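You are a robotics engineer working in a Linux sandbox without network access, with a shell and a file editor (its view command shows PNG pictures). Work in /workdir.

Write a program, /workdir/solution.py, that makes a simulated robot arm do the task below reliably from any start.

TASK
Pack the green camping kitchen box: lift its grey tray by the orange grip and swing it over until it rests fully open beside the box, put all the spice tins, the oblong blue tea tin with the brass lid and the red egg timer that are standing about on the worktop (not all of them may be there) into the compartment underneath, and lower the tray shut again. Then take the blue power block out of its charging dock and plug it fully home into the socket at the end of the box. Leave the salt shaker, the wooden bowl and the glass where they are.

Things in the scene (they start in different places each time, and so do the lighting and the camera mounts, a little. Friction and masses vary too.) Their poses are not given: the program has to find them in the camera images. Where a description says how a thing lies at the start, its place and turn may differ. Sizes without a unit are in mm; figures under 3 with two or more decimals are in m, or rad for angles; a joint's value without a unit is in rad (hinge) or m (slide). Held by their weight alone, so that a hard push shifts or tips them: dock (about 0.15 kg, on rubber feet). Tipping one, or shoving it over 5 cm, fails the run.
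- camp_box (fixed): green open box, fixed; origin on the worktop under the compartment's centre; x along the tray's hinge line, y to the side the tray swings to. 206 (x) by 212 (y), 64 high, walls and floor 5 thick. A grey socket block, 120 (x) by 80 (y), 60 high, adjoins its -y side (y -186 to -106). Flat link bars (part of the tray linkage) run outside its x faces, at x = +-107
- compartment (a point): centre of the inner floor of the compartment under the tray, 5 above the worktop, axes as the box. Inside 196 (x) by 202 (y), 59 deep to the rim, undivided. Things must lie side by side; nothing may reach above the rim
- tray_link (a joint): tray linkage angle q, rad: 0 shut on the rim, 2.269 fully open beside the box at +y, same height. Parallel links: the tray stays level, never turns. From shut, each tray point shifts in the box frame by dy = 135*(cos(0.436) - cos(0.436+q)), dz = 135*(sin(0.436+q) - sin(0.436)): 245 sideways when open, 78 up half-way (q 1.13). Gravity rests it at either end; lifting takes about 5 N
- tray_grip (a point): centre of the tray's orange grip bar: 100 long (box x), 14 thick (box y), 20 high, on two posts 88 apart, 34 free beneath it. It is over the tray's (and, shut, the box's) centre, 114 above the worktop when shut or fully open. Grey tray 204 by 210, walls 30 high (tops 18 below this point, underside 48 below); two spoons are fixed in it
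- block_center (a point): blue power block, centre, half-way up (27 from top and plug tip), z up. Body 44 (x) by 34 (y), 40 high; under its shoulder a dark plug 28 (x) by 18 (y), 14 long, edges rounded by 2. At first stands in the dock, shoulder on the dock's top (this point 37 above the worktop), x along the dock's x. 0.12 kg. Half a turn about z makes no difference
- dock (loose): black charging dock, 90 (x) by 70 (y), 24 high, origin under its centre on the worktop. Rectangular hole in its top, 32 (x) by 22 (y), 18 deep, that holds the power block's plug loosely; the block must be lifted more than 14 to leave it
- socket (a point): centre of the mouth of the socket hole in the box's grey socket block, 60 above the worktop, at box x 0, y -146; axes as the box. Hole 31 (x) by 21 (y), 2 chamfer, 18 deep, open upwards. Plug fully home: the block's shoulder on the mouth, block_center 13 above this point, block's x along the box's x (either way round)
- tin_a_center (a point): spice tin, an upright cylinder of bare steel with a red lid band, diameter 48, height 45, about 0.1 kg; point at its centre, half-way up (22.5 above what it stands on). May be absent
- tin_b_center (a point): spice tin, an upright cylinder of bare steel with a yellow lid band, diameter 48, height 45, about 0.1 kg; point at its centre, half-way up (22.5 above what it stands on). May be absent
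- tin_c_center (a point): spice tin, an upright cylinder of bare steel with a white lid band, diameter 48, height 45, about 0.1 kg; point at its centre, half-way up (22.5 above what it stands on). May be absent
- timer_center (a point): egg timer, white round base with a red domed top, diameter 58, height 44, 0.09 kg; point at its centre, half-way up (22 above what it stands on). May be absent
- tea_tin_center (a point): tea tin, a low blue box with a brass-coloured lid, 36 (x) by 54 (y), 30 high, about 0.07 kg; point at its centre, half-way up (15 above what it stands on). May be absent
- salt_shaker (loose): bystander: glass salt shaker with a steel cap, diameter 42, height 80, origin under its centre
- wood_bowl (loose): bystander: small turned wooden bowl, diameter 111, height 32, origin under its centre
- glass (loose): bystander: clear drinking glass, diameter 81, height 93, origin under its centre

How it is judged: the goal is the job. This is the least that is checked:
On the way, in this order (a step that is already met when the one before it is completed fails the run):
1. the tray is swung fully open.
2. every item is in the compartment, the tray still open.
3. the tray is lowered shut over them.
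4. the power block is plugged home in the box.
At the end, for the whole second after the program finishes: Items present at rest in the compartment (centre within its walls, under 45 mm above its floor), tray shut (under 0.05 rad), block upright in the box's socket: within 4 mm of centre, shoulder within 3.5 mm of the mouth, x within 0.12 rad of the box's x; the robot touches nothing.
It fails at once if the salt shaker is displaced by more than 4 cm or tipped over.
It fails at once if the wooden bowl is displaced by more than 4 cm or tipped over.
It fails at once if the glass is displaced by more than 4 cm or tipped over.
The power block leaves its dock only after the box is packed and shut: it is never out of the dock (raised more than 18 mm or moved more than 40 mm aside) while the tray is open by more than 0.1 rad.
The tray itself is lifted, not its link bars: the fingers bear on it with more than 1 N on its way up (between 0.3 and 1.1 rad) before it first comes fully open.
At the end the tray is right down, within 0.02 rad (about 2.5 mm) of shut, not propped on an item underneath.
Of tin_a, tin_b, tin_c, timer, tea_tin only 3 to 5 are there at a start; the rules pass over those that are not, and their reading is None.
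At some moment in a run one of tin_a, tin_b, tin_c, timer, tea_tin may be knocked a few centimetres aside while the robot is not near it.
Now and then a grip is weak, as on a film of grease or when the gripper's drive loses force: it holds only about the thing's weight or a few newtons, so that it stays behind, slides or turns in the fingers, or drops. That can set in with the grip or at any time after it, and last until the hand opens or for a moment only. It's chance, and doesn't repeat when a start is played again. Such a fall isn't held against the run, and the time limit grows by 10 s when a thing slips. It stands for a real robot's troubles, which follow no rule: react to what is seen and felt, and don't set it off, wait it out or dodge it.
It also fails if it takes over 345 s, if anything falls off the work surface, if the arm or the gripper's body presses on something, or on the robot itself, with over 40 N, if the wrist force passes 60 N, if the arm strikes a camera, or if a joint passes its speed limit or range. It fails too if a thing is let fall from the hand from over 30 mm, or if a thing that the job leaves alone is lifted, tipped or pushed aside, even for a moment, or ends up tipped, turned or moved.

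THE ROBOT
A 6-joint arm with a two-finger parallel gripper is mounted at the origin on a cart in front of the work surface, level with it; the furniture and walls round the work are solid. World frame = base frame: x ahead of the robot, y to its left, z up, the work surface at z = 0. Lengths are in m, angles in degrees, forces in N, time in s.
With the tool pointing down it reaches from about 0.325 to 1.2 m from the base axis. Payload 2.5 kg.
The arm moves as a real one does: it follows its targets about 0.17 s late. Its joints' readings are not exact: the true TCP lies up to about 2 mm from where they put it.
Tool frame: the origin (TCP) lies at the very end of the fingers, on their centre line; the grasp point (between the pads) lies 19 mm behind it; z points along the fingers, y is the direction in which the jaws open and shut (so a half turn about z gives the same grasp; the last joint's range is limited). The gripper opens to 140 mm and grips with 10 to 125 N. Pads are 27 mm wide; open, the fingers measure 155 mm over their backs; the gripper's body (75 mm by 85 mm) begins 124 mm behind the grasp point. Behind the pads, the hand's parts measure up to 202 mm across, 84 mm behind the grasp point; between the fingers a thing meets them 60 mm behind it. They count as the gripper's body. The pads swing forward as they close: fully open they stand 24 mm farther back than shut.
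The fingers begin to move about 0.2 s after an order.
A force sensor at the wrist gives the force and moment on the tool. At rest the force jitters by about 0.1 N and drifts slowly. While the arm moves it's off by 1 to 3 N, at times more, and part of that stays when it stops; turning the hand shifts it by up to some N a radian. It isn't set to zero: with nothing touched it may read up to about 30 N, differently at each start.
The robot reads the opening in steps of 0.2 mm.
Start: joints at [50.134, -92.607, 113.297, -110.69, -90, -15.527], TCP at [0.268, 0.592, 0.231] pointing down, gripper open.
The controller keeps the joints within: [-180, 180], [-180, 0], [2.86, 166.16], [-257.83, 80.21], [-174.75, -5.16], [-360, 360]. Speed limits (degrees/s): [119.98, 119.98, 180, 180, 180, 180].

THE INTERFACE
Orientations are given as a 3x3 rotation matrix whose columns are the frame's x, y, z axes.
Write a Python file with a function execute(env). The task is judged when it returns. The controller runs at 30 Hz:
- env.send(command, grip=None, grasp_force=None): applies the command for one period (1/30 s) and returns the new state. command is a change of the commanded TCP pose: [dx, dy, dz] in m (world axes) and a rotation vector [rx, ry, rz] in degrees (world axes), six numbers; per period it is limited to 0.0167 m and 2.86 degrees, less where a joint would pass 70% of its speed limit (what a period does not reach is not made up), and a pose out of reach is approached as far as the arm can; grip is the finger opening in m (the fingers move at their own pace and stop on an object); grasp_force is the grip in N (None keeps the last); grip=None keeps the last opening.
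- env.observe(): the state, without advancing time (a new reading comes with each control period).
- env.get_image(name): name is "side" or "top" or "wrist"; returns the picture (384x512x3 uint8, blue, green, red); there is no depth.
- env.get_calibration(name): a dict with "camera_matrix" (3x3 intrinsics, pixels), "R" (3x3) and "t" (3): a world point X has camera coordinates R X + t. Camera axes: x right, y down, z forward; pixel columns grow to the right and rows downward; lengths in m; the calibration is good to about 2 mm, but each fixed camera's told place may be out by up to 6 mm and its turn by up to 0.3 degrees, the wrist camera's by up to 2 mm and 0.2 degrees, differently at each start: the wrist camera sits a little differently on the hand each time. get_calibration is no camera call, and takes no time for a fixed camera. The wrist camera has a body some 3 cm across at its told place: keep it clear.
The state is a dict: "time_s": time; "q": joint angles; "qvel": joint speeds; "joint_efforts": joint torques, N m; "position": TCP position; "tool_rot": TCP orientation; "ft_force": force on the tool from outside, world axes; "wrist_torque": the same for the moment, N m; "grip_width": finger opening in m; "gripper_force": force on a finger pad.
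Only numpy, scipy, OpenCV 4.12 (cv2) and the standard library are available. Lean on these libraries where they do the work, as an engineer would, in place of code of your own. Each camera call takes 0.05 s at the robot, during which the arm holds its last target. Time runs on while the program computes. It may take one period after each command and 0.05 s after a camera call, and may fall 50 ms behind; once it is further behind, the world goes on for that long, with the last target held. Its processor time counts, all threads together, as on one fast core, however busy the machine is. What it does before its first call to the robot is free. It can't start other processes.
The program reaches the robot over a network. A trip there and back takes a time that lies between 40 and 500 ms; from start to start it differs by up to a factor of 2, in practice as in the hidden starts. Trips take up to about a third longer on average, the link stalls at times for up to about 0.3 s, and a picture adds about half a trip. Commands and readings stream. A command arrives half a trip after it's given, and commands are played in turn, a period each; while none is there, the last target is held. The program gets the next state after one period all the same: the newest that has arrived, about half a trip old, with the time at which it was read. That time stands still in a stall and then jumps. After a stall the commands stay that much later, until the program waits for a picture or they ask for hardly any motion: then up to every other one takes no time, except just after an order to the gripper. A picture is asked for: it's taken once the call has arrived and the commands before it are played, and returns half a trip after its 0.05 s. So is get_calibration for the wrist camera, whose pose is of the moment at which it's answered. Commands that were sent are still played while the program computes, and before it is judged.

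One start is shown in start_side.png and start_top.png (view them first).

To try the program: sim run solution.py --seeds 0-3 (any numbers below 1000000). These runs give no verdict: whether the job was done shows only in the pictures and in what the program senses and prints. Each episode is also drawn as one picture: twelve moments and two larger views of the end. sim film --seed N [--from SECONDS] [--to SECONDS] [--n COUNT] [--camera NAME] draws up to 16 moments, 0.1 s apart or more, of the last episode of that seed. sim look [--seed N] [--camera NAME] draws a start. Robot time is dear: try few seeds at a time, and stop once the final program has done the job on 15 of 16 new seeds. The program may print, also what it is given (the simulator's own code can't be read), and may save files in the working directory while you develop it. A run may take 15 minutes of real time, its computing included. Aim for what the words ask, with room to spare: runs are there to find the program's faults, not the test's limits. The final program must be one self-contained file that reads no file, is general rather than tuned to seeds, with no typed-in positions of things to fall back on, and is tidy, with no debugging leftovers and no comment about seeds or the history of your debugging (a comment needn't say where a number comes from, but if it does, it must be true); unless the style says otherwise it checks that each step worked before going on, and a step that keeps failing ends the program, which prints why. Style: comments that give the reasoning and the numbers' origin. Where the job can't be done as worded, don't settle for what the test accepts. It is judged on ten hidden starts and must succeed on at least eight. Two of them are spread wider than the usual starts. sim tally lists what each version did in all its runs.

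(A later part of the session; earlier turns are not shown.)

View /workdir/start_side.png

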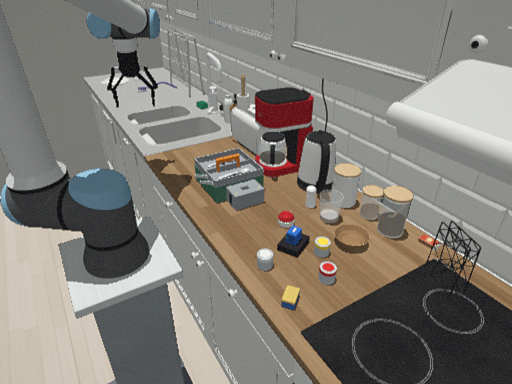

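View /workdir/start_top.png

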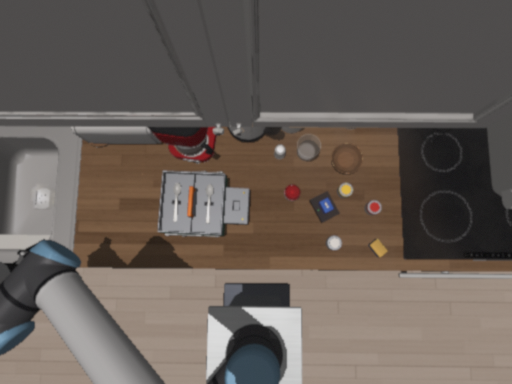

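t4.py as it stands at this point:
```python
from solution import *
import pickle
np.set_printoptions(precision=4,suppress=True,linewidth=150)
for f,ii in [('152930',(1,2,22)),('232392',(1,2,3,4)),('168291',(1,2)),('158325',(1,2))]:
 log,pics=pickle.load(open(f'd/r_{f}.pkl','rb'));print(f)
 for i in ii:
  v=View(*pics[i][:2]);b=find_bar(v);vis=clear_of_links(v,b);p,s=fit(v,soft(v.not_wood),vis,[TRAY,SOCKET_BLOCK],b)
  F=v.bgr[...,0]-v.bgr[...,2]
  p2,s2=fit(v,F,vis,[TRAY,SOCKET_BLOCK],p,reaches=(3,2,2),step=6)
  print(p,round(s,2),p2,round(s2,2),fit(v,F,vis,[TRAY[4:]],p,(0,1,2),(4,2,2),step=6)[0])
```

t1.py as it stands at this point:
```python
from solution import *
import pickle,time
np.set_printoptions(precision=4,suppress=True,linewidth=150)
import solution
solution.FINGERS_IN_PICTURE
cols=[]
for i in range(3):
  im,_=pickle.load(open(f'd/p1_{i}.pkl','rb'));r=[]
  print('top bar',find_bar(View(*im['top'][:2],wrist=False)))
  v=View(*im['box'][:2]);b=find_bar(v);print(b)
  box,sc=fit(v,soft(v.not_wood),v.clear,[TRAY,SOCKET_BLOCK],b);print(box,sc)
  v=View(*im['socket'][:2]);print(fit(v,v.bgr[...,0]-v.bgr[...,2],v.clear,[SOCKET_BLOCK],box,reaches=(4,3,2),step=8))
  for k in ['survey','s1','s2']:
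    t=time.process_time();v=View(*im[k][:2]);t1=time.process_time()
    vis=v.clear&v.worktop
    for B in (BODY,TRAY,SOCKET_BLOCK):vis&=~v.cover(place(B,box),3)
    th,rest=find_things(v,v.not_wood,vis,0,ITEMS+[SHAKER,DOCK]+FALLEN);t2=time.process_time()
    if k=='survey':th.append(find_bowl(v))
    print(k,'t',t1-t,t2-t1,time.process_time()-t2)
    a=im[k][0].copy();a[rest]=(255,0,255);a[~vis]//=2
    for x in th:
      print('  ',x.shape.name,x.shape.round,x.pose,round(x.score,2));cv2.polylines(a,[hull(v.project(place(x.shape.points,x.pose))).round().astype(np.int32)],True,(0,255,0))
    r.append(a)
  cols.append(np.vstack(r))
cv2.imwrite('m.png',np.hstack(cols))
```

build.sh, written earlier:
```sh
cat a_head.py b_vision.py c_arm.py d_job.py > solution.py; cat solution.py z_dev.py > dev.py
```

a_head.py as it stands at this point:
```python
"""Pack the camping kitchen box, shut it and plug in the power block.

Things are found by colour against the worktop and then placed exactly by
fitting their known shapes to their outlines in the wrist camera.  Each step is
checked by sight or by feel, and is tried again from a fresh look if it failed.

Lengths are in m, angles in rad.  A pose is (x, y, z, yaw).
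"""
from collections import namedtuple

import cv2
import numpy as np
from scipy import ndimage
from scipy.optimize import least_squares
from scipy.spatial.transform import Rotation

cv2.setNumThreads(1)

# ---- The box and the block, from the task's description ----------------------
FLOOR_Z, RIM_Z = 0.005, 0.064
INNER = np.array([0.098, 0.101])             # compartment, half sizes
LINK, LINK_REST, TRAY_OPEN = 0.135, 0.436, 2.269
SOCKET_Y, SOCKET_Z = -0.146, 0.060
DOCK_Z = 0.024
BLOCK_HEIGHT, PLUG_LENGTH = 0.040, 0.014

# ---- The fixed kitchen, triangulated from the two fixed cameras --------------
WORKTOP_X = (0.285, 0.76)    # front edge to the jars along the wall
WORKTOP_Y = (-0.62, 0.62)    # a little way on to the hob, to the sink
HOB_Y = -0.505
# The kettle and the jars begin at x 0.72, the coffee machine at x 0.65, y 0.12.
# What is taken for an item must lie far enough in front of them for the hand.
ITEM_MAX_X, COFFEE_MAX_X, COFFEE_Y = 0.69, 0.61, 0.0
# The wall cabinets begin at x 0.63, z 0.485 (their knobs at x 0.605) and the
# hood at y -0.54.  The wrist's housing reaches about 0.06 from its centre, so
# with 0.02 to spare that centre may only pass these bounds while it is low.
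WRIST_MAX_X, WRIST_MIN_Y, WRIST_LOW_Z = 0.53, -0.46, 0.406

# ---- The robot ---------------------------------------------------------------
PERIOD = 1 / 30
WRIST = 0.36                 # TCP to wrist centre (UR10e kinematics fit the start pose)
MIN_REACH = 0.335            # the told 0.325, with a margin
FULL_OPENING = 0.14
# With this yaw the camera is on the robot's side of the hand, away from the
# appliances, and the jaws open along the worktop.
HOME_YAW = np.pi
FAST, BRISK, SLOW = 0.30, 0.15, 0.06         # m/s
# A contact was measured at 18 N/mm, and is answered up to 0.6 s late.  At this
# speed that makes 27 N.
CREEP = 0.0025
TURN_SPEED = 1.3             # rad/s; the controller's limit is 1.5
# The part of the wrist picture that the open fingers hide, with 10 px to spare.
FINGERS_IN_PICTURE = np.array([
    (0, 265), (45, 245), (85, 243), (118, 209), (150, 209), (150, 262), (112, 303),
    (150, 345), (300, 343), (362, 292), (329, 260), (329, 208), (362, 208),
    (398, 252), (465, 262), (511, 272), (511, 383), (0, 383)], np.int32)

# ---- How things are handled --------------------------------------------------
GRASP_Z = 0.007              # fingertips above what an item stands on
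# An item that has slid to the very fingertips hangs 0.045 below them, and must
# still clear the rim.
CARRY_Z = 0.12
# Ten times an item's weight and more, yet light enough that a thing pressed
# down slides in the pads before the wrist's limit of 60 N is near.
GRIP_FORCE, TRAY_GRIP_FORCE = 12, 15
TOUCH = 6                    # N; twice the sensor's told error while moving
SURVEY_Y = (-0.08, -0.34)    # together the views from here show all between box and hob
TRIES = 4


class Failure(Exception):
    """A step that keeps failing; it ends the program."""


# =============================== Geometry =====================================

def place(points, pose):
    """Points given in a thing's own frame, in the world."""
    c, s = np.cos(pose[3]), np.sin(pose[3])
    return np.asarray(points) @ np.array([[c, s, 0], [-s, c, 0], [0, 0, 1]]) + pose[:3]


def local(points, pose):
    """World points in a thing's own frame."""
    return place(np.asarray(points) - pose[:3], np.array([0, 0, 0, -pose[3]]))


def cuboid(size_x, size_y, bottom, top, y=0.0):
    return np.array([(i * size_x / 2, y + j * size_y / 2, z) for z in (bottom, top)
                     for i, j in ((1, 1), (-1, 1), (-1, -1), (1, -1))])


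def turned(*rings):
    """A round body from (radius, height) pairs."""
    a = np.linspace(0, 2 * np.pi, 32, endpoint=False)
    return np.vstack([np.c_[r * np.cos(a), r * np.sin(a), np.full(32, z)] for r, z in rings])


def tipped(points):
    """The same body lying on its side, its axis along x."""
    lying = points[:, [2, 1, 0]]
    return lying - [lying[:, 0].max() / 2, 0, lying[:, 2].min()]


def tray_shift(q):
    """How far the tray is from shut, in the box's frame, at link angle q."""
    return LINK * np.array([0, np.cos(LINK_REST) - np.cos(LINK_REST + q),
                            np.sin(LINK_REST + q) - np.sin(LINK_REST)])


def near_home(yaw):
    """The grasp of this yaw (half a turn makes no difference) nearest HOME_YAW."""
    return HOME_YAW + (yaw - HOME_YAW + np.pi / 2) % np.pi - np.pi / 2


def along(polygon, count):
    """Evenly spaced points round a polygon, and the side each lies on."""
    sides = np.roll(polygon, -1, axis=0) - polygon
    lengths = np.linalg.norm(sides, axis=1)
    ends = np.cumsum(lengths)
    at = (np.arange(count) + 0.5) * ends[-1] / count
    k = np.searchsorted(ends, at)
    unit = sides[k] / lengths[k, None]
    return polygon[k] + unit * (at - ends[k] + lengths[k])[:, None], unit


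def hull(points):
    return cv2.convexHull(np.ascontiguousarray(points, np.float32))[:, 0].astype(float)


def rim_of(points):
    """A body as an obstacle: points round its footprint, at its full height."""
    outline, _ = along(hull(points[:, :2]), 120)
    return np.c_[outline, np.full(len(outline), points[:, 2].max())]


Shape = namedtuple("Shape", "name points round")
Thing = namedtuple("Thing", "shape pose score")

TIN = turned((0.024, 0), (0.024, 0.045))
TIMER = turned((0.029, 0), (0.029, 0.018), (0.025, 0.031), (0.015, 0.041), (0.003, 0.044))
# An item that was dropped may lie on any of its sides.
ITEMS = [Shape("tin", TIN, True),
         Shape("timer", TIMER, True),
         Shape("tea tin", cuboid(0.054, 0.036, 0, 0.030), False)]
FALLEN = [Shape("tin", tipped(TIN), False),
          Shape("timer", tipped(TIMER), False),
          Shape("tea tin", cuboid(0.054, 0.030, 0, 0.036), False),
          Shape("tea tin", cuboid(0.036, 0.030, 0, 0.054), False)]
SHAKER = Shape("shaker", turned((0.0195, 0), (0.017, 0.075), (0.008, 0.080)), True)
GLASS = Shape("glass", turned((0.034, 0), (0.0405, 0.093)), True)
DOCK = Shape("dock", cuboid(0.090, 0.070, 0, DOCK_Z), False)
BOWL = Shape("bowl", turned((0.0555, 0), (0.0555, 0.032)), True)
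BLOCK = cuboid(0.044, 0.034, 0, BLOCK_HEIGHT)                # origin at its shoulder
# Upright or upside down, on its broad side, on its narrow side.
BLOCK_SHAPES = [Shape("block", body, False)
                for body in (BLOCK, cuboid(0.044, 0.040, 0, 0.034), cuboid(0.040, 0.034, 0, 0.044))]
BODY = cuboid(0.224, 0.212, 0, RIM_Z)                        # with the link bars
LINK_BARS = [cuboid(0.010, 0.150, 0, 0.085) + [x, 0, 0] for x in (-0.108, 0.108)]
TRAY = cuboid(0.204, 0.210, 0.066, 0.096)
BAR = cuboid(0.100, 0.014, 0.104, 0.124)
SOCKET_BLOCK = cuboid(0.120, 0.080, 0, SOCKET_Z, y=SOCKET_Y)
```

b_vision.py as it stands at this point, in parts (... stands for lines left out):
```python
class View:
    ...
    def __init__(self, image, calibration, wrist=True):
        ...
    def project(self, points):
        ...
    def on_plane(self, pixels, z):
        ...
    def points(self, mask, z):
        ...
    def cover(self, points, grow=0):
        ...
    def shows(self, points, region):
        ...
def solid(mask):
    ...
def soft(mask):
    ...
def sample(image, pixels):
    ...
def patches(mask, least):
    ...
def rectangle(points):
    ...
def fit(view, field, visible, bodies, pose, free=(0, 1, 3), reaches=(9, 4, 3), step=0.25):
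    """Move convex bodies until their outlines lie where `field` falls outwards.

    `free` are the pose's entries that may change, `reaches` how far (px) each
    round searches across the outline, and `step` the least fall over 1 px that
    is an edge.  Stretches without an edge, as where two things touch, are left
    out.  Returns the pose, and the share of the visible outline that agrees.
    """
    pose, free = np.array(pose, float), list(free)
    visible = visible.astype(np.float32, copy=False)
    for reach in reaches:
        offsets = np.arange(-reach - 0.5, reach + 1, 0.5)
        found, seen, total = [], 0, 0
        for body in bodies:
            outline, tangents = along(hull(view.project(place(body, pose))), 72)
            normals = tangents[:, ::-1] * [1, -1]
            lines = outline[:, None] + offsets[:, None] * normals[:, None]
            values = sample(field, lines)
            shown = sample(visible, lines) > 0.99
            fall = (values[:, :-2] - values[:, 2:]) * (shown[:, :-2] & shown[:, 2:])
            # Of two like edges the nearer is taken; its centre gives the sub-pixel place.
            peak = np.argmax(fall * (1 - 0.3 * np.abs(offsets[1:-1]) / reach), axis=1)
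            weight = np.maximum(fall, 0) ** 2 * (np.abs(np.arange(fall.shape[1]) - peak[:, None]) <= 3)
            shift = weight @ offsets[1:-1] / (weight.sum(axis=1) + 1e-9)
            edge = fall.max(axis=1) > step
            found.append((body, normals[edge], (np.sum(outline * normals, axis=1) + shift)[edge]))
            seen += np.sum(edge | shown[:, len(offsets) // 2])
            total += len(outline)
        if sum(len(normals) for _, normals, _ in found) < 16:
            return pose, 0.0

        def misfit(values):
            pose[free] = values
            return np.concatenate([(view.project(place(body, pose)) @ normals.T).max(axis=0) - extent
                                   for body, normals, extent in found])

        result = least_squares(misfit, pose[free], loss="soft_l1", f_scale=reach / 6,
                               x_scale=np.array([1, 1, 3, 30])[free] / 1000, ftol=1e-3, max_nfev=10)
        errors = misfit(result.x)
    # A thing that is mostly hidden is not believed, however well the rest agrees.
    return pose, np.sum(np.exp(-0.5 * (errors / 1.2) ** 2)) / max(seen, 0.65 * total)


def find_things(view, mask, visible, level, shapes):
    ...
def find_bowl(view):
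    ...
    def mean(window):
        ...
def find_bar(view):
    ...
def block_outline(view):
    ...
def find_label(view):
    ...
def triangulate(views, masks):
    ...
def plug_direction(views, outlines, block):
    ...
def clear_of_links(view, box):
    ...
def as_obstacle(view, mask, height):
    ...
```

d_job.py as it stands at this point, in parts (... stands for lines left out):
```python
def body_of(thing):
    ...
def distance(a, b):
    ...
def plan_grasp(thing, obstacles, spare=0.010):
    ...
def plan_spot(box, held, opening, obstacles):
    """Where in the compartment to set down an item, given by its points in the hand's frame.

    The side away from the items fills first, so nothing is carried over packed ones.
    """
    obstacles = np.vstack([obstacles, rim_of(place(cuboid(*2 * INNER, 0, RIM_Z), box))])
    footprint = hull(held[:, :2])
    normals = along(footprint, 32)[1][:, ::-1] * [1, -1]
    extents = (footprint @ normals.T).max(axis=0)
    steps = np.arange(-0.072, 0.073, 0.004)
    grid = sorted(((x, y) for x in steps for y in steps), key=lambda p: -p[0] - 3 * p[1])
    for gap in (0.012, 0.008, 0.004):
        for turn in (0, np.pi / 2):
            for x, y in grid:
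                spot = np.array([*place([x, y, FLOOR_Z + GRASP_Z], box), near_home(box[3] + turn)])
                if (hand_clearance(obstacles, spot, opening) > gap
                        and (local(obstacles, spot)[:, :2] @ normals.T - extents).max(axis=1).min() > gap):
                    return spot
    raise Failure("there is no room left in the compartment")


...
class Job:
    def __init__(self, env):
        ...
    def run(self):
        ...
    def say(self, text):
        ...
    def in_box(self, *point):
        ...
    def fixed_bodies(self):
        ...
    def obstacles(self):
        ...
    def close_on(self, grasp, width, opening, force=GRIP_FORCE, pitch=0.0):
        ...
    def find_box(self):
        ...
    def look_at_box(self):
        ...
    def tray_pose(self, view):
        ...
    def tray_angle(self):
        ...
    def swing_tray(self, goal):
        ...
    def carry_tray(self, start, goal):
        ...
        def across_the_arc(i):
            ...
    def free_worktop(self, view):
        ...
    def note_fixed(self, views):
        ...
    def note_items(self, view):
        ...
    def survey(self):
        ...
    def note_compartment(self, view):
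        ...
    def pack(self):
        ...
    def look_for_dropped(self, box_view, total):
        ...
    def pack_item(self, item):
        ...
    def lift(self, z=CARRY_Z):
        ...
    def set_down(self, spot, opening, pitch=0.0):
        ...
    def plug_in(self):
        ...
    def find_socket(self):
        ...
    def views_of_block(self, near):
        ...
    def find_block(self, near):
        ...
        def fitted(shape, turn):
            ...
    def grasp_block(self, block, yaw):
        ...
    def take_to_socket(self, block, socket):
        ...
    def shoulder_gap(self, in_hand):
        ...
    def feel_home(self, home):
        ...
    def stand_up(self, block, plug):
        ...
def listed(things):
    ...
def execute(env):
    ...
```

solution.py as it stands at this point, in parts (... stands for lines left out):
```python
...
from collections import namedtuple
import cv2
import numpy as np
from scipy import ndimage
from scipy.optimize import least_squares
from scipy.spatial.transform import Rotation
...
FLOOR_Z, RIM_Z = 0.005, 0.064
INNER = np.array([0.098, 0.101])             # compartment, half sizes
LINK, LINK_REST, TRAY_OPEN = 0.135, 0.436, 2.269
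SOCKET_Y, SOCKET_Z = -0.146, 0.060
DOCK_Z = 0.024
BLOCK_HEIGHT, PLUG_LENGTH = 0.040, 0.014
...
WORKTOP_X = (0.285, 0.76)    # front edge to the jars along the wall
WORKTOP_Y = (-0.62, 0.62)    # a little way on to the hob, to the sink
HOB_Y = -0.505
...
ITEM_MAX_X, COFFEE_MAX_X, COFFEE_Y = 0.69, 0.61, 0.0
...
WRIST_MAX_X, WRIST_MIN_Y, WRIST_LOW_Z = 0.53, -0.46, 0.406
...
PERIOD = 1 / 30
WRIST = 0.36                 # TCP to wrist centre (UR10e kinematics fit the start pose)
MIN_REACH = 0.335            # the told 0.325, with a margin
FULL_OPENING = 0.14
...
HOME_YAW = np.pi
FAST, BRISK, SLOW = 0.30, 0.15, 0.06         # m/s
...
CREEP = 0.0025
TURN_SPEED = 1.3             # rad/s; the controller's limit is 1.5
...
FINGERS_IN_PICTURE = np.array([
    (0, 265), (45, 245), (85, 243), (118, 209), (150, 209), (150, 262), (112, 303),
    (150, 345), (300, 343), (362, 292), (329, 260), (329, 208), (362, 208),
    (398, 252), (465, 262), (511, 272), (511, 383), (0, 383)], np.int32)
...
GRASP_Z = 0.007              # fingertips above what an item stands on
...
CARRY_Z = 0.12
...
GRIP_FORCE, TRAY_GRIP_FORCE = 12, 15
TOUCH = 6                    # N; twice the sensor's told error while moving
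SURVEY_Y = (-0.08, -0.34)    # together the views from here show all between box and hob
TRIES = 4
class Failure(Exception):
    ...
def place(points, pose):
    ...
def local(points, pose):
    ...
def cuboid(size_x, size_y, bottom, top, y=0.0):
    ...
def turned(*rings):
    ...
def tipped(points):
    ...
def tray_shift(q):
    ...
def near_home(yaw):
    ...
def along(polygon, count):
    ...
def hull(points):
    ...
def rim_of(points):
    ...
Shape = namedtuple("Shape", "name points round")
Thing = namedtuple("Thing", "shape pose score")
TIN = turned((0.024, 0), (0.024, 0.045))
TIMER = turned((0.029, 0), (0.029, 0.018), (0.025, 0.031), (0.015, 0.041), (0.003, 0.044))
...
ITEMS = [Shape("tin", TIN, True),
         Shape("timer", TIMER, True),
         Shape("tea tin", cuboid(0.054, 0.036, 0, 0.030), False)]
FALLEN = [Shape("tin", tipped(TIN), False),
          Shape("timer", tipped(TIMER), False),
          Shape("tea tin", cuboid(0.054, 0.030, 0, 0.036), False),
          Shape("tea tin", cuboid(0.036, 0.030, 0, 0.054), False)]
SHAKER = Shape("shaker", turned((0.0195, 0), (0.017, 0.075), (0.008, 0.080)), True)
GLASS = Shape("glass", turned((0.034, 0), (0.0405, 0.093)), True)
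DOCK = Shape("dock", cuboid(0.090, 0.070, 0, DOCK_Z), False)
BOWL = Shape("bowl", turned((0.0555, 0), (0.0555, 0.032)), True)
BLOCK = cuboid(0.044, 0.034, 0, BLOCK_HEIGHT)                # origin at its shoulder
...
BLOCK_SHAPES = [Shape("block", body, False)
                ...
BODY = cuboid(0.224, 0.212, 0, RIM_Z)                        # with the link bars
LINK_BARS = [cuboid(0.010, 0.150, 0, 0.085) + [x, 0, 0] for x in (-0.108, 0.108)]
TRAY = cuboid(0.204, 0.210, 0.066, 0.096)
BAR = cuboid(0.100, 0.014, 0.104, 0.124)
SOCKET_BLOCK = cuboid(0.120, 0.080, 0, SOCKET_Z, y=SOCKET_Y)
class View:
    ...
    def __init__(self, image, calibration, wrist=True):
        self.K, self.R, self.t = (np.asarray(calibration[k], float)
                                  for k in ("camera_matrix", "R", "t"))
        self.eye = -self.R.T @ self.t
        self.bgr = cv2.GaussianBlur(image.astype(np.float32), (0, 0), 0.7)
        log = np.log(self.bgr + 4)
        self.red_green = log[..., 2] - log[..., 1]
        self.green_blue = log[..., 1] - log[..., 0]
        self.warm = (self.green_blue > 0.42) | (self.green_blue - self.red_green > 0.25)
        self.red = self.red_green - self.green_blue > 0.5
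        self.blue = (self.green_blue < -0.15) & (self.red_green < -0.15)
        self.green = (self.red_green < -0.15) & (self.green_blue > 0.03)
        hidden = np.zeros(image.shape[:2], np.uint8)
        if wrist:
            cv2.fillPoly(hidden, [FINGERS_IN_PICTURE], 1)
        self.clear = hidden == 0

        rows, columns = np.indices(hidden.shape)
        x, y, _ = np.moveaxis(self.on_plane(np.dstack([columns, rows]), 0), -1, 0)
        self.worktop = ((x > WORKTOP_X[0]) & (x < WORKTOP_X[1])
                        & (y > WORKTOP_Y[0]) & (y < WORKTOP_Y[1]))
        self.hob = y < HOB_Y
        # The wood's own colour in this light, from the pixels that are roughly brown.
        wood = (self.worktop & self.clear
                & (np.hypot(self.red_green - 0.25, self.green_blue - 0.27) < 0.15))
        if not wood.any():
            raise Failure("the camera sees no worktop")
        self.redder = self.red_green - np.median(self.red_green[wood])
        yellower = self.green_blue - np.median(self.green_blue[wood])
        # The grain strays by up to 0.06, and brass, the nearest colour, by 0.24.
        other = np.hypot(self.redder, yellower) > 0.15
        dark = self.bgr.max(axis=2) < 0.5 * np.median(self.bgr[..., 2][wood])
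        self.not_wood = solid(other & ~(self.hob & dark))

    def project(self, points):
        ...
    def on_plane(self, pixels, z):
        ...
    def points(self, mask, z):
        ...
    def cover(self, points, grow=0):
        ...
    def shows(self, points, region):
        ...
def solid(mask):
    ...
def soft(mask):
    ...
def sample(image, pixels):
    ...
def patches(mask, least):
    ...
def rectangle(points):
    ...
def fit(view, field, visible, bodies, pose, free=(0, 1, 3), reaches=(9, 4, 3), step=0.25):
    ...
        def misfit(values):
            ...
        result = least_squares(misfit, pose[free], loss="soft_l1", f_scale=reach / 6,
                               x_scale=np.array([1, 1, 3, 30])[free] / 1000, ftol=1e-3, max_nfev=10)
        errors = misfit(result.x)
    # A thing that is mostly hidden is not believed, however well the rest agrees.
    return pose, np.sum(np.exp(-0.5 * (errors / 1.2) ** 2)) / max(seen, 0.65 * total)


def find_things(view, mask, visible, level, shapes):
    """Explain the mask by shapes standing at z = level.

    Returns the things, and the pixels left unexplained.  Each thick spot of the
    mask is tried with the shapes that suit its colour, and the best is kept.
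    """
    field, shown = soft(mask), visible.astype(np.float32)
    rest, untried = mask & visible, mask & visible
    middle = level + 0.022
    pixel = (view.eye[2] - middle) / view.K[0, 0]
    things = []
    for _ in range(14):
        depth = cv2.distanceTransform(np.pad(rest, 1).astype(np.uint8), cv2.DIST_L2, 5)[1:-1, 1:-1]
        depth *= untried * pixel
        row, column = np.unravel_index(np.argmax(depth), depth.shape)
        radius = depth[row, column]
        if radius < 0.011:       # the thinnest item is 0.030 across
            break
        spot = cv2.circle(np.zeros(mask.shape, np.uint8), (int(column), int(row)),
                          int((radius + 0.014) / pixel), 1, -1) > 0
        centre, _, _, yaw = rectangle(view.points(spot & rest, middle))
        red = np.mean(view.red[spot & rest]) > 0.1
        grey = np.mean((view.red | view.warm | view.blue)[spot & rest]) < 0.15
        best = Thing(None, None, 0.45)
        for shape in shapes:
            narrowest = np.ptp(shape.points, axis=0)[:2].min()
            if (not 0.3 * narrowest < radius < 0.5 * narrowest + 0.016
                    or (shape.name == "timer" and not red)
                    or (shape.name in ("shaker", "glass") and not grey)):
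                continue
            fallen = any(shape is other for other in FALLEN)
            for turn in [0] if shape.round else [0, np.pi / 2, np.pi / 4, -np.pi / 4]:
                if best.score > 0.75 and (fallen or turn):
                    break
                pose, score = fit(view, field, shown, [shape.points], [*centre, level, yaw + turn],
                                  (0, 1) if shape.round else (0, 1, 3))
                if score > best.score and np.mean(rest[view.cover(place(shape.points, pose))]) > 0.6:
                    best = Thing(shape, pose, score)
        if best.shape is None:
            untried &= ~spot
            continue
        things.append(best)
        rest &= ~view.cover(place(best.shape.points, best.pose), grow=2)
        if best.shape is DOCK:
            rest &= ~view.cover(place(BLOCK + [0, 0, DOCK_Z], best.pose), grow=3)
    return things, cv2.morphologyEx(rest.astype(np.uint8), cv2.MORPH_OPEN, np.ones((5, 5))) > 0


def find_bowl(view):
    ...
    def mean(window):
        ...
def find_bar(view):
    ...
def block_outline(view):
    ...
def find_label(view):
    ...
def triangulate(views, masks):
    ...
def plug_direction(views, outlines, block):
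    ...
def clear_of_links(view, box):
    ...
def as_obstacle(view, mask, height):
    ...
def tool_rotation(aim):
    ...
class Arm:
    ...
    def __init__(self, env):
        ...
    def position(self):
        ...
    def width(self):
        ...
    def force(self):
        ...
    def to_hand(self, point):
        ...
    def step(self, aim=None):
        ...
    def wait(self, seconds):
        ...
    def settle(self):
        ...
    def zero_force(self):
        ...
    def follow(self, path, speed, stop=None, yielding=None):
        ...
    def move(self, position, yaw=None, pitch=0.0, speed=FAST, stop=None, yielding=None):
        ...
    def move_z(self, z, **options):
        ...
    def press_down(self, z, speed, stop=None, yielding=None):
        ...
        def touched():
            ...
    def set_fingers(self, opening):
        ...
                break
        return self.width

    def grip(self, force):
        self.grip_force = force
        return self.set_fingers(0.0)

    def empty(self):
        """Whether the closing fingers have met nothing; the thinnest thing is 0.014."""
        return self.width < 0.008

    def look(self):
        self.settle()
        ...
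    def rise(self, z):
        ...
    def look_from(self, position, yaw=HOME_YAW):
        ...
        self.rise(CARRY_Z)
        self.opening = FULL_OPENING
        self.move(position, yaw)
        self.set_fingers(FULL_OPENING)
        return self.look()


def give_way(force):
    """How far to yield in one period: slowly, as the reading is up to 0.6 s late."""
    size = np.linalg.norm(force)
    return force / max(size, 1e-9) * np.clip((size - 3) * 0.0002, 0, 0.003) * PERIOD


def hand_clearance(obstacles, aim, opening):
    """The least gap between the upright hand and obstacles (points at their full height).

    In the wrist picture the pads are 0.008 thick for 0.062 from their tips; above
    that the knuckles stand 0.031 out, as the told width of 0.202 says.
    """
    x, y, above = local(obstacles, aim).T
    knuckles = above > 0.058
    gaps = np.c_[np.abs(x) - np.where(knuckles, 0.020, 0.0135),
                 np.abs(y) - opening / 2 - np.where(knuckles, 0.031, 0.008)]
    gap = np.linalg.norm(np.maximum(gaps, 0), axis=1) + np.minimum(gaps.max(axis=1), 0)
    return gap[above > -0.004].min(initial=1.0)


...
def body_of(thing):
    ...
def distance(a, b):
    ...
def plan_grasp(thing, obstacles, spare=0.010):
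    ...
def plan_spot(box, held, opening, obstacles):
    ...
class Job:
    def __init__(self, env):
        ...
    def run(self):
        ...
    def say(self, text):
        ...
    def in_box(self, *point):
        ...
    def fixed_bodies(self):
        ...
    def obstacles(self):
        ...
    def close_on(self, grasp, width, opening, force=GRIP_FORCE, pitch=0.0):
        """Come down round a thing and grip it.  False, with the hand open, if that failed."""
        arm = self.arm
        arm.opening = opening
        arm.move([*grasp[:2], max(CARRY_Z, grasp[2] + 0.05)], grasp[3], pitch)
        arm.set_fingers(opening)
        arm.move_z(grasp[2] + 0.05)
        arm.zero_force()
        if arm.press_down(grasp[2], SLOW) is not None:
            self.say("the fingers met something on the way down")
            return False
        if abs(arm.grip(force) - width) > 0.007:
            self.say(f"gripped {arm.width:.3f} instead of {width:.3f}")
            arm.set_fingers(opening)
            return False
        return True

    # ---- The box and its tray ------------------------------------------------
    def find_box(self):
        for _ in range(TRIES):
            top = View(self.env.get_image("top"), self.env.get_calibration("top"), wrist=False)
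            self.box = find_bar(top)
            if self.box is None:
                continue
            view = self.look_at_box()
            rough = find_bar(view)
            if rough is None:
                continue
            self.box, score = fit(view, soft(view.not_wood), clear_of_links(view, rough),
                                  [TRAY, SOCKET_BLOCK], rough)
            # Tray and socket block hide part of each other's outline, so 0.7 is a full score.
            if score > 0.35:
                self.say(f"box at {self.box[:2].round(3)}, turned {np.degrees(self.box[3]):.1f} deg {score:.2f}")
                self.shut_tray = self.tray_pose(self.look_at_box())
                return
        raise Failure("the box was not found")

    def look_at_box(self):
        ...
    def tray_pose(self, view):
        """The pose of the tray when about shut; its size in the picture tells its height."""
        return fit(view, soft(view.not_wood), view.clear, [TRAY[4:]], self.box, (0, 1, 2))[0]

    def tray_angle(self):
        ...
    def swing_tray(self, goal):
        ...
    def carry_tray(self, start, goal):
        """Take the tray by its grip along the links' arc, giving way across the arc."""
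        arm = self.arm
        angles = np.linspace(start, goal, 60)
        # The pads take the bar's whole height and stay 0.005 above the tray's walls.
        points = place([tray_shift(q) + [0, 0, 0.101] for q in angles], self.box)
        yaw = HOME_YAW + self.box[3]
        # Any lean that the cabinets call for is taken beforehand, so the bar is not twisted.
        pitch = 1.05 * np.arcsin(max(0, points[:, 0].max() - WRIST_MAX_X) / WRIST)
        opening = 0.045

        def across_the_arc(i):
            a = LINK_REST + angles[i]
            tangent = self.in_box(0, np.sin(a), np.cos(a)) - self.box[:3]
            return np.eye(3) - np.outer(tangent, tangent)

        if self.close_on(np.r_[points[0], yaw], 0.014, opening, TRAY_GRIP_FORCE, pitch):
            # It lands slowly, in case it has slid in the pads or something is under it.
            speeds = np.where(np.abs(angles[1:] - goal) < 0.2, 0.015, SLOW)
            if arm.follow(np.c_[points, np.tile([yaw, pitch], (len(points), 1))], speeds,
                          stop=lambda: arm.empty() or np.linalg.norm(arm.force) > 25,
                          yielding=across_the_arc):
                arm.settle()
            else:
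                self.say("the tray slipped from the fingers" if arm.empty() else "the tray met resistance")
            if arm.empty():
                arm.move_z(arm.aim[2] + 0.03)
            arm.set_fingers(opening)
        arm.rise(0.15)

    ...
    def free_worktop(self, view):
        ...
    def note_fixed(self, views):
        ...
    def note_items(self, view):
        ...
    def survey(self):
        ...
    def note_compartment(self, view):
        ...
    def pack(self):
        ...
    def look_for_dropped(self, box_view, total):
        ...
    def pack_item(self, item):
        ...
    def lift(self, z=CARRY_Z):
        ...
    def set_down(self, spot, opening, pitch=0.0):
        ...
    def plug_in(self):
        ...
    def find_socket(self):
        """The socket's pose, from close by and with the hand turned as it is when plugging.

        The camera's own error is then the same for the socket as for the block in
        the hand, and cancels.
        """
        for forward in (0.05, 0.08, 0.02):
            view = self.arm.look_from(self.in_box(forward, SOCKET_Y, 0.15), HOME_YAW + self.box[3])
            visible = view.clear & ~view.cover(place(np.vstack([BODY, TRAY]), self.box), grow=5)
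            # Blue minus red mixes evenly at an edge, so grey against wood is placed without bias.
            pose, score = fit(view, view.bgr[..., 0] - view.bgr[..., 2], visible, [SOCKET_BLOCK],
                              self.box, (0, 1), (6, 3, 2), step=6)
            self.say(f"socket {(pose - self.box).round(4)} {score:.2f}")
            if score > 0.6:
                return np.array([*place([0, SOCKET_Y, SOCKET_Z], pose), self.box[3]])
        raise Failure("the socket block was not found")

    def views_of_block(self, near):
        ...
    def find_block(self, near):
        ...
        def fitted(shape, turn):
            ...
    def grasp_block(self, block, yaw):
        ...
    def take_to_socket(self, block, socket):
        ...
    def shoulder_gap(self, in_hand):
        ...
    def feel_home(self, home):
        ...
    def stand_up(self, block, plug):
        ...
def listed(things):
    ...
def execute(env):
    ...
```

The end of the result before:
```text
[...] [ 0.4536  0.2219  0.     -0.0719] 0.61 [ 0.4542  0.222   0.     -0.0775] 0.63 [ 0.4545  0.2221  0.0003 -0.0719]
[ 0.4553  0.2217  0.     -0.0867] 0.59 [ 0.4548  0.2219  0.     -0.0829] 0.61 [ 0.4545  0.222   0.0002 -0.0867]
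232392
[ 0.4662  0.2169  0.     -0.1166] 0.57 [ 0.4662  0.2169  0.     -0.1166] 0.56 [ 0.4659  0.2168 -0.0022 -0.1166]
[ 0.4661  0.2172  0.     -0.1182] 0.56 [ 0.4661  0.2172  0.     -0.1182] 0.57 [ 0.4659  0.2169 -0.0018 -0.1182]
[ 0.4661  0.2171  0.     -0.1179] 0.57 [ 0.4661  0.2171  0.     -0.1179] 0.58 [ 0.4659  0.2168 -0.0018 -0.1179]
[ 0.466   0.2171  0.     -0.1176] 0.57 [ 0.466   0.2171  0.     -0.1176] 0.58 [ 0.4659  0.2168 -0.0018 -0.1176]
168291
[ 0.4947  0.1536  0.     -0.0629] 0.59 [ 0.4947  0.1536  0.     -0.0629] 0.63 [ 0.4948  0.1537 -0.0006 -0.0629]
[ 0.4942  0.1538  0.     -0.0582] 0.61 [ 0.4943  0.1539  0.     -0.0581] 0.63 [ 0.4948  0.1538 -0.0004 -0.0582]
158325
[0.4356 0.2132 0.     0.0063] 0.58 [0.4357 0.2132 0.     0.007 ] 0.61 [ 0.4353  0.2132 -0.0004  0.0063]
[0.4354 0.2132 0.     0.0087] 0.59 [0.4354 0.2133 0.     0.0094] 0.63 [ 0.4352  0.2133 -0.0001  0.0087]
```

```bash
cd /workdir; python3 - <<'E'
a=open('a_head.py').read()
i,j=a.index("def along("),a.index("def hull(")
a=a[:i]+'''def along(polygon, count):
    """Evenly spaced points round a hull, as weights of its corners, and their outward normals."""
    sides = np.roll(polygon, -1, axis=0) - polygon
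    lengths = np.linalg.norm(sides, axis=1)
    ends = np.cumsum(lengths)
    at = (np.arange(count) + 0.5) * ends[-1] / count
    k = np.searchsorted(ends, at)
    left = ((ends[k] - at) / lengths[k])[:, None]
    corners = np.eye(len(polygon))
    weights = left * corners[k] + (1 - left) * corners[(k + 1) % len(polygon)]
    return weights, sides[k, ::-1] * [1, -1] / lengths[k, None]


def hull_corners(points):
    return cv2.convexHull(np.ascontiguousarray(points, np.float32), returnPoints=False)[:, 0]


'''+a[j:]
a=a.replace("    return cv2.convexHull(np.ascontiguousarray(points, np.float32))[:, 0].astype(float)","    return points[hull_corners(points)]")
a=a.replace('''    outline, _ = along(hull(points[:, :2]), 120)
''','''    footprint = hull(points[:, :2])
    outline = along(footprint, 120)[0] @ footprint
''')
open('a_head.py','w').write(a)
b=open('b_vision.py').read()
b=b.replace('''            outline, tangents = along(hull(view.project(place(body, pose))), 72)
            normals = tangents[:, ::-1] * [1, -1]
''','''            corners = body[hull_corners(view.project(place(body, pose)))]
            weights, normals = along(view.project(place(corners, pose)), 72)
            points = weights @ corners
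            outline = view.project(place(points, pose))
''')
b=b.replace("found.append((body, normals[edge], (np.sum(outline * normals, axis=1) + shift)[edge]))","found.append((points[edge], normals[edge], (outline + shift[:, None] * normals)[edge]))")
b=b.replace('''        if sum(len(normals) for _, normals, _ in found) < 16:
''','''        points, normals, edges = (np.vstack(part) for part in zip(*found))
        if len(points) < 16:
''')
b=b.replace('''            return np.concatenate([(view.project(place(body, pose)) @ normals.T).max(axis=0) - extent
                                   for body, normals, extent in found])
''','''            return np.sum((view.project(place(points, pose)) - edges) * normals, axis=1)
''').replace("ftol=1e-3, max_nfev=10)","ftol=1e-4, max_nfev=12)")
open('b_vision.py','w').write(b)
d=open('d_job.py').read()
d=d.replace("along(footprint, 32)[1][:, ::-1] * [1, -1]","along(footprint, 32)[1]")
open('d_job.py','w').write(d)
E
sh build.sh; python3 t4.py; python3 t1.py | grep -v "^top"| awk '/tea|dock|survey/'
```

```text
152930
[ 0.4543  0.2219  0.     -0.0783] 0.6 [ 0.4543  0.222   0.     -0.0784] 0.64 [ 0.4545  0.2221 -0.     -0.0783]
[ 0.4541  0.2219  0.     -0.0772] 0.6 [ 0.4543  0.222   0.     -0.0782] 0.64 [ 0.4544  0.2221  0.     -0.0772]
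[ 0.4541  0.2219  0.     -0.0776] 0.6 [ 0.4543  0.222   0.     -0.0786] 0.64 [ 0.4545  0.2221  0.0001 -0.0776]
232392
[ 0.4657  0.2171  0.     -0.1116] 0.6 [ 0.4655  0.2175  0.     -0.1099] 0.59 [ 0.4659  0.2169 -0.002  -0.1116]
[ 0.4652  0.2173  0.     -0.1104] 0.62 [ 0.4656  0.2175  0.     -0.1104] 0.61 [ 0.466   0.217  -0.0018 -0.1104]
[ 0.4652  0.2172  0.     -0.11  ] 0.62 [ 0.4656  0.2174  0.     -0.1106] 0.61 [ 0.466   0.2169 -0.0018 -0.11  ]
[ 0.4651  0.2172  0.     -0.1099] 0.62 [ 0.4656  0.2174  0.     -0.1105] 0.61 [ 0.466   0.2169 -0.0018 -0.1099]
168291
[ 0.4946  0.1536  0.     -0.0612] 0.61 [ 0.4946  0.1538  0.     -0.06  ] 0.64 [ 0.4948  0.1538 -0.0006 -0.0612]
[ 0.4946  0.1538  0.     -0.0615] 0.62 [ 0.4944  0.1539  0.     -0.0597] 0.64 [ 0.4947  0.1538 -0.0005 -0.0615]
158325
[0.4351 0.2131 0.     0.0107] 0.58 [0.4352 0.2133 0.     0.0117] 0.63 [ 0.4353  0.2133 -0.0002  0.0107]
[0.4351 0.2132 0.     0.0101] 0.58 [0.4351 0.2134 0.     0.0116] 0.64 [ 0.4353  0.2134 -0.0002  0.0101]
survey t 0.032093493000000084 0.4015612639999999 0.11909357200000015
   dock False [ 0.5573 -0.1284  0.      2.7867] 0.97
   tea tin False [ 0.4809 -0.4173  0.      0.1022] 0.94
   dock False [ 0.5566 -0.1294  0.      2.7848] 0.98
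   tea tin False [ 0.4808 -0.417   0.      0.1071] 0.79
   tea tin False [ 0.6702 -0.2247  0.      2.1275] 0.51
   tea tin False [ 0.4598 -0.2602  0.      2.3807] 0.48
   dock False [ 0.5556 -0.1285  0.      2.7834] 0.83
   tea tin False [ 0.4797 -0.4179  0.      0.1263] 0.91
   tea tin False [ 0.6661 -0.1687  0.      1.2579] 0.5
survey t 0.040828480000000056 0.42269243400000045 0.12401599699999988
   dock False [ 0.4925 -0.111   0.      2.5693] 0.95
   tea tin False [ 0.4188 -0.4524  0.      3.0807] 0.95
   tea tin False [ 0.673  -0.1134  0.      2.3571] 0.7
   dock False [ 0.4921 -0.1105  0.      2.5644] 0.96
   tea tin False [ 0.4185 -0.4524  0.      3.0734] 0.89
   dock False [ 0.4912 -0.1107  0.      2.5527] 0.74
survey t 0.042769181999999795 0.3095697209999999 0.14028384800000016
   dock False [ 0.4554 -0.2125  0.      2.7497] 0.98
   tea tin False [ 0.4659 -0.1037  0.      0.8035] 0.96
   dock False [ 0.4544 -0.2122  0.      2.7491] 0.97
   tea tin False [ 0.4651 -0.1028  0.      0.7977] 0.93
   dock False [ 0.4535 -0.2125  0.      2.7522] 0.99
   tea tin False [ 0.4638 -0.1034  0.      0.7812] 0.86
```

```bash
cd /workdir; python3 - <<'E'
b=open('b_vision.py').read()
b=b.replace('''        self.warm = (self.green_blue > 0.42) | (self.green_blue - self.red_green > 0.25)
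''','''        # Overexposed, brass and orange pale to a yellow of about (0, 0.25).
        self.warm = (self.red_green > -0.1) & (self.green_blue > np.clip(self.red_green + 0.18, 0, 0.42))
''')
b=b.replace('''        hidden = np.zeros(''','''        # This mixes evenly across an edge, so it places grey against wood without bias.
        self.coolness = self.bgr[..., 0] - self.bgr[..., 2]
        hidden = np.zeros(''')
b=b.replace('''                if score > best.score and''','''                if shape.name == "tea tin" and grey:
                    score -= 0.2
                if score > best.score and''')
open('b_vision.py','w').write(b)
d=open('d_job.py').read()
d=d.replace('''            self.box, score = fit(view, soft(view.not_wood), clear_of_links(view, rough),
                                  [TRAY, SOCKET_BLOCK], rough)
            # Tray and socket block hide part of each other's outline, so 0.7 is a full score.
''','''            visible, bodies = clear_of_links(view, rough), [TRAY, SOCKET_BLOCK]
            rough, _ = fit(view, soft(view.not_wood), visible, bodies, rough)
            self.box, score = fit_grey(view, visible, bodies, rough, (0, 1, 3))
            # Tray and socket block hide part of each other's outline, so 0.6 is a full score.
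''')
d=d.replace("fit(view, soft(view.not_wood), view.clear, [TRAY[4:]], self.box, (0, 1, 2))[0]","fit_grey(view, clear_of_links(view, self.box), [TRAY[4:]], self.box, (0, 1, 2), 12)[0]")
d=d.replace('''            # Blue minus red mixes evenly at an edge, so grey against wood is placed without bias.
            pose, score = fit(view, view.bgr[..., 0] - view.bgr[..., 2], visible, [SOCKET_BLOCK],
                              self.box, (0, 1), (6, 3, 2), step=6)
''','''            pose, score = fit_grey(view, visible, [SOCKET_BLOCK], self.box, (0, 1), 6)
''')
d=d.replace('''            arm.set_fingers(opening)
            return False
        return True

    # ---- The box''','''            arm.set_fingers(opening)
            return False
        arm.relax()
        return True

    # ---- The box''')
d=d.replace('''            # It lands slowly,''','''            points += arm.aim[:3] - points[0]
            # It lands slowly,''').replace("np.linalg.norm(arm.force) > 25","np.linalg.norm(arm.force) > 30")
open('d_job.py','w').write(d)
b=open('b_vision.py').read()
b=b.replace('''def find_things(''','''def fit_grey(view, visible, bodies, pose, free, reach=3):
    """The exact fit of grey bodies; wood is warmer than they are by 40 and more."""
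    return fit(view, view.coolness, visible, bodies, pose, free, (reach, 3, 2), step=6)


def find_things(''')
open('b_vision.py','w').write(b)
c=open('c_arm.py').read()
i,j=c.index("def give_way"),c.index("def hand_clearance")
c=c[:i]+'''def give_way(force):
    """How far to yield to a force in one period.

    At 18 N/mm this rate undoes a force in about 0.8 s, which a delay of 0.6 s
    leaves stable.  The first 3 N are the sensor's error and are ignored.
    """
    size = np.linalg.norm(force)
    return force / max(size, 1e-9) * max(size - 3, 0) * 0.00007 * PERIOD


'''+c[j:]
c=c.replace('''    def empty(self)''','''    def relax(self):
        """Give way sideways after gripping: 0.002 off centre on a fixed thing makes 25 N."""
        end = self.state["time_s"] + 4
        while np.linalg.norm(self.force[:2]) > TOUCH and self.state["time_s"] < end:
            self.step(self.aim + np.r_[give_way(self.force * [1, 1, 0]), 0, 0])

    def empty(self)''')
open('c_arm.py','w').write(c)
E
sh build.sh; python3 -m pyflakes solution.py; time sim run dev.py --seeds 11,13,20,21
```

```text
seed 11: ran (138.16 s, 2.67 s of it while the program computed)
  peaks (forces smoothed over 0.04 s; joint_speed as a share of its limit): {'wrist_N': 33.01, 'joint_speed': 0.6}
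  printed:
       3.6 s  box at [0.466 0.218], turned -6.3 deg 0.59
      22.4 s  tray at 2.269 rad
      27.3 s  to keep clear of: dock at [ 0.494 -0.107] 0.98, shaker at [ 0.677 -0.107] 0.91, glass at [ 0.712 -0.201] 0.86, bowl at [ 0.661 -0.348] 0.05
      27.3 s  on the worktop: tin at [ 0.344 -0.312] 0.95, tin at [ 0.589 -0.221] 0.98, tea tin at [ 0.47  -0.434] 0.96
      30.6 s  grasp tin [ 0.589 -0.222  0.007  3.142] 0.048 0.068 0.97 clear 0.047
      41.8 s  touch None
      45.2 s  in the box: tin at [0.531 0.262] 0.95 rest 0
      48.6 s  grasp tin [ 0.343 -0.312  0.007  3.142] 0.048 0.068 0.97 clear 0.106
      60.3 s  touch None
      63.9 s  in the box: tin at [0.471 0.268] 0.91, tin at [0.531 0.262] 0.90 rest 0
      67.3 s  grasp tea tin [ 0.468 -0.435  0.007  3.074] 0.036 0.056 0.95 clear 0.130
      79.0 s  touch None
      82.7 s  in the box: tin at [0.471 0.268] 0.91, tin at [0.531 0.262] 0.90, tea tin at [0.52  0.199] 0.86 rest 0
      87.6 s  on the worktop: nothing
     107.9 s  tray at -0.000 rad
     110.0 s  socket [-0.0008 -0.0015  0.      0.    ] 0.98
     113.9 s  bottom 0.0229
     113.9 s  bottom 0.0229
     113.9 s  block [ 0.4938 -0.107   0.024   2.5807] [0.044 0.034 0.04 ] 0.91 plug [ 0.  0. -1.]
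     118.8 s  in hand [-0.0001  0.001  -0.0329]
     123.0 s  slid 0.0001
     131.8 s  slid 0.0001
     131.8 s  gap -0.00046509110434136275 tcp -0.0006
     136.7 s  bottom 0.0584
     136.7 s  bottom 0.0584
     136.7 s  block [0.4494 0.0718 0.06   3.0431] [0.044 0.034 0.04 ] 0.83 plug [ 0.  0. -1.]
     136.7 s  the power block is home [7.0000e-04 9.0000e-04 0.0000e+00 3.1529e+00]
     136.7 s  done
    d/r_232392.pkl
seed 13: ran (189.78 s, 5.3 s of it while the program computed)
  peaks (forces smoothed over 0.04 s; joint_speed as a share of its limit): {'wrist_N': 39.63, 'joint_speed': 0.55}
  printed:
       3.9 s  box at [0.495 0.154], turned -3.4 deg 0.64
      23.1 s  tray at 2.269 rad
      28.3 s  to keep clear of: dock at [ 0.453 -0.208] 0.99, shaker at [ 0.63  -0.075] 0.93, glass at [ 0.709 -0.177] 0.88, bowl at [ 0.701 -0.368] 0.04
      28.3 s  on the worktop: timer at [ 0.569 -0.376] 0.93, tin at [ 0.464 -0.457] 0.96, tin at [ 0.415 -0.376] 0.98, tin at [ 0.471 -0.321] 0.98, tea tin at [ 0.462 -0.099] 0.97
      32.8 s  grasp tea tin [ 0.463 -0.099  0.007  3.935] 0.036 0.056 0.96 clear 0.034
      44.1 s  touch 0.017332046122639454
      47.8 s  in the box: tea tin at [0.551 0.21 ] 0.96 rest 0
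      51.1 s  the tin is not where it was
      56.3 s  on the worktop: timer at [ 0.569 -0.376] 0.93, tin at [ 0.464 -0.457] 0.96, tin at [ 0.415 -0.376] 0.98, tin at [ 0.479 -0.279] 0.98
      59.5 s  grasp tin [ 0.479 -0.28   0.007  1.571] 0.048 0.068 0.97 clear 0.009
      72.0 s  touch None
      75.9 s  in the box: tin at [0.487 0.205] 0.86, tea tin at [0.552 0.21 ] 0.89 rest 0
      79.4 s  grasp timer [ 0.568 -0.377  0.007  3.142] 0.058 0.078 0.82 clear 0.064
      91.1 s  touch None
      94.8 s  in the box: timer at [0.55  0.137] 0.93, tin at [0.487 0.205] 0.87, tea tin at [0.552 0.21 ] 0.88 rest 0
      98.2 s  grasp tin [ 0.414 -0.376  0.007  3.142] 0.048 0.068 0.97 clear 0.029
     109.9 s  touch None
     113.7 s  in the box: timer at [0.55  0.137] 0.94, tin at [0.436 0.176] 0.97, tin at [0.487 0.205] 0.84, tea tin at [0.552 0.209] 0.88 rest 0
     117.2 s  grasp tin [ 0.463 -0.458  0.007  3.142] 0.048 0.068 0.96 clear 0.159
     129.1 s  touch None
     132.7 s  in the box: timer at [0.55  0.137] 0.89, tin at [0.436 0.176] 0.95, tin at [0.487 0.205] 0.84, tin at [0.485 0.133] 0.95, tea tin at [0.552 0.21 ] 0.88 rest 0
     137.8 s  on the worktop: nothing
     157.8 s  tray at 0.001 rad
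     160.1 s  socket [-0.0005 -0.0012  0.      0.    ] 0.98
     164.4 s  bottom 0.0242
     164.4 s  bottom 0.0242
     164.4 s  block [ 0.4523 -0.2077  0.024   2.7561] [0.044 0.034 0.04 ] 0.91 plug [ 0.  0. -1.]
     169.5 s  in hand [-0.0004  0.0013 -0.0329]
     173.9 s  slid -0.0005
     183.0 s  slid -0.0005
     183.0 s  gap 0.0002040362324522635 tcp 0.0001
     188.3 s  bottom 0.0601
     188.3 s  bottom 0.0601
     188.3 s  block [0.4855 0.0076 0.06   3.091 ] [0.044 0.034 0.04 ] 0.73 plug [ 0.  0. -1.]
     188.3 s  the power block is home [2.000e-04 7.000e-04 0.000e+00 3.151e+00]
     188.3 s  done
    d/r_168291.pkl
seed 20: ran (152.77 s, 4.0 s of it while the program computed)
  peaks (forces smoothed over 0.04 s; joint_speed as a share of its limit): {'wrist_N': 12.82, 'joint_speed': 0.52}
  printed:
       4.3 s  box at [0.472 0.025], turned -0.0 deg 0.63
      20.7 s  tray at 2.269 rad
      25.0 s  to keep clear of: dock at [ 0.546 -0.228] 0.98, shaker at [ 0.641 -0.089] 0.86, glass at [ 0.707 -0.188] 0.90, bowl at [ 0.689 -0.328] 0.04
      25.0 s  on the worktop: timer at [ 0.475 -0.457] 0.87, tin at [ 0.366 -0.434] 0.96, tin at [ 0.416 -0.338] 0.97, tea tin at [ 0.557 -0.333] 0.97
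      28.4 s  grasp tin [ 0.414 -0.338  0.007  3.142] 0.048 0.068 0.94 clear 0.041
      34.4 s  the tin stayed behind
      36.1 s  grasp tin [ 0.415 -0.338  0.007  3.142] 0.048 0.068 0.97 clear 0.041
      47.0 s  touch None
      50.4 s  in the box: tin at [0.532 0.074] 0.93 rest 0
      53.1 s  grasp tea tin [ 0.556 -0.333  0.007  3.916] 0.036 0.056 0.94 clear 0.021
      64.3 s  touch None
      67.8 s  in the box: tin at [0.532 0.074] 0.92, tea tin at [0.469 0.082] 0.95 rest 0
      70.7 s  grasp tin [ 0.364 -0.434  0.007  3.142] 0.048 0.068 0.91 clear 0.068
      81.8 s  touch None
      85.5 s  in the box: tin at [0.412 0.045] 0.94, tin at [0.532 0.074] 0.93, tea tin at [0.469 0.082] 0.93 rest 0
      88.3 s  grasp timer [ 0.473 -0.457  0.007  3.142] 0.058 0.078 0.83 clear 0.135
      99.3 s  touch None
     102.7 s  in the box: timer at [0.488 0.01 ] 0.82, tin at [0.412 0.045] 0.94, tin at [0.532 0.074] 0.91, tea tin at [0.469 0.082] 0.91 rest 0
     107.0 s  on the worktop: nothing
     123.4 s  tray at 0.000 rad
     125.3 s  socket [-0.0013 -0.0009  0.      0.    ] 0.98
     128.9 s  bottom 0.0243
     128.9 s  bottom 0.0243
     128.9 s  block [ 0.5443 -0.2297  0.024   0.5849] [0.044 0.034 0.04 ] 0.91 plug [ 0.  0. -1.]
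     133.9 s  in hand [ 0.0007  0.0001 -0.0329]
     137.9 s  slid 0.0001
     146.5 s  slid -0.0000
     146.5 s  gap -0.0003083187213179864 tcp -0.0005
     151.3 s  bottom 0.0594
     151.3 s  bottom 0.0594
     151.3 s  block [ 0.4712 -0.1219  0.06   -0.0105] [0.044 0.034 0.04 ] 0.79 plug [ 0.  0. -1.]
     151.3 s  the power block is home [ 0.0011 -0.      0.     -0.0097]
     151.3 s  done
    d/r_224114.pkl
seed 21: ran (167.11 s, 4.62 s of it while the program computed)
  peaks (forces smoothed over 0.04 s; joint_speed as a share of its limit): {'wrist_N': 29.73, 'joint_speed': 0.57}
  printed:
       3.4 s  box at [0.506 0.215], turned -5.5 deg 0.63
      21.0 s  tray at 2.269 rad
      25.6 s  to keep clear of: dock at [ 0.44  -0.224] 0.99, shaker at [ 0.635 -0.047] 0.96, glass at [ 0.7  -0.16] 0.94, bowl at [ 0.669 -0.308] 0.04
      25.6 s  on the worktop: timer at [ 0.48  -0.418] 0.91, tin at [ 0.445 -0.335] 0.99, tin at [ 0.493 -0.139] 0.98, tin at [ 0.529 -0.287] 0.97, tea tin at [ 0.553 -0.208] 0.95
      29.5 s  grasp tin [ 0.493 -0.139  0.007  3.142] 0.048 0.068 0.98 clear 0.022
      40.1 s  touch None
      43.5 s  in the box: tin at [0.57 0.26] 0.91 rest 0
      46.3 s  grasp tea tin [ 0.553 -0.208  0.007  2.928] 0.036 0.056 0.95 clear 0.023
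      57.0 s  touch None
      60.6 s  in the box: tin at [0.57 0.26] 0.91, tea tin at [0.507 0.274] 0.95 rest 0
      63.6 s  grasp tin [ 0.529 -0.287  0.007  3.316] 0.048 0.068 0.97 clear 0.017
      74.6 s  touch None
      77.8 s  in the box: tin at [0.448 0.243] 0.96, tin at [0.57 0.26] 0.91, tea tin at [0.507 0.274] 0.95 rest 0
      81.2 s  grasp tin [ 0.487 -0.354  0.007  4.189] 0.048 0.068 0.93 clear 0.018
      92.8 s  touch None
      96.1 s  in the box: tin at [0.448 0.243] 0.96, tin at [0.57 0.26] 0.90, tin at [0.563 0.188] 0.93, tea tin at [0.507 0.274] 0.95 rest 0
      99.5 s  grasp timer [ 0.479 -0.419  0.007  3.142] 0.058 0.078 0.87 clear 0.095
     110.5 s  touch 0.01426875411312149
     114.1 s  in the box: timer at [0.495 0.198] 0.95, tin at [0.448 0.243] 0.96, tin at [0.563 0.188] 0.93, tin at [0.57 0.26] 0.91, tea tin at [0.507 0.274] 0.96 rest 0
     118.7 s  on the worktop: nothing
     137.6 s  tray at 0.001 rad
     139.6 s  socket [-0.0007 -0.0013  0.      0.    ] 0.96
     143.5 s  bottom 0.0235
     143.5 s  bottom 0.0235
     143.5 s  block [ 0.4406 -0.2243  0.024   2.2538] [0.044 0.034 0.04 ] 0.92 plug [ 0.  0. -1.]
     148.6 s  in hand [ 0.0001  0.0003 -0.0329]
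     152.8 s  slid -0.0001
     161.2 s  slid -0.0004
     161.2 s  gap 5.374157041167227e-06 tcp -0.0004
     165.7 s  bottom 0.0598
     165.7 s  bottom 0.0598
     165.7 s  block [0.4909 0.0693 0.06   3.047 ] [0.044 0.034 0.04 ] 0.75 plug [ 0.  0. -1.]
     165.7 s  the power block is home [2.0000e-04 6.0000e-04 0.0000e+00 3.1434e+00]
     165.7 s  done
    d/r_175805.pkl
seed 11 drawn, picture: /workdir/pics/film_14_11.png
seed 13 drawn, picture: /workdir/pics/film_14_13.png
seed 20 drawn, picture: /workdir/pics/film_14_20.png
seed 21 drawn, picture: /workdir/pics/film_14_21.png
4 run

real	5m48.466s
user	0m0.055s
sys	0m0.016s
```

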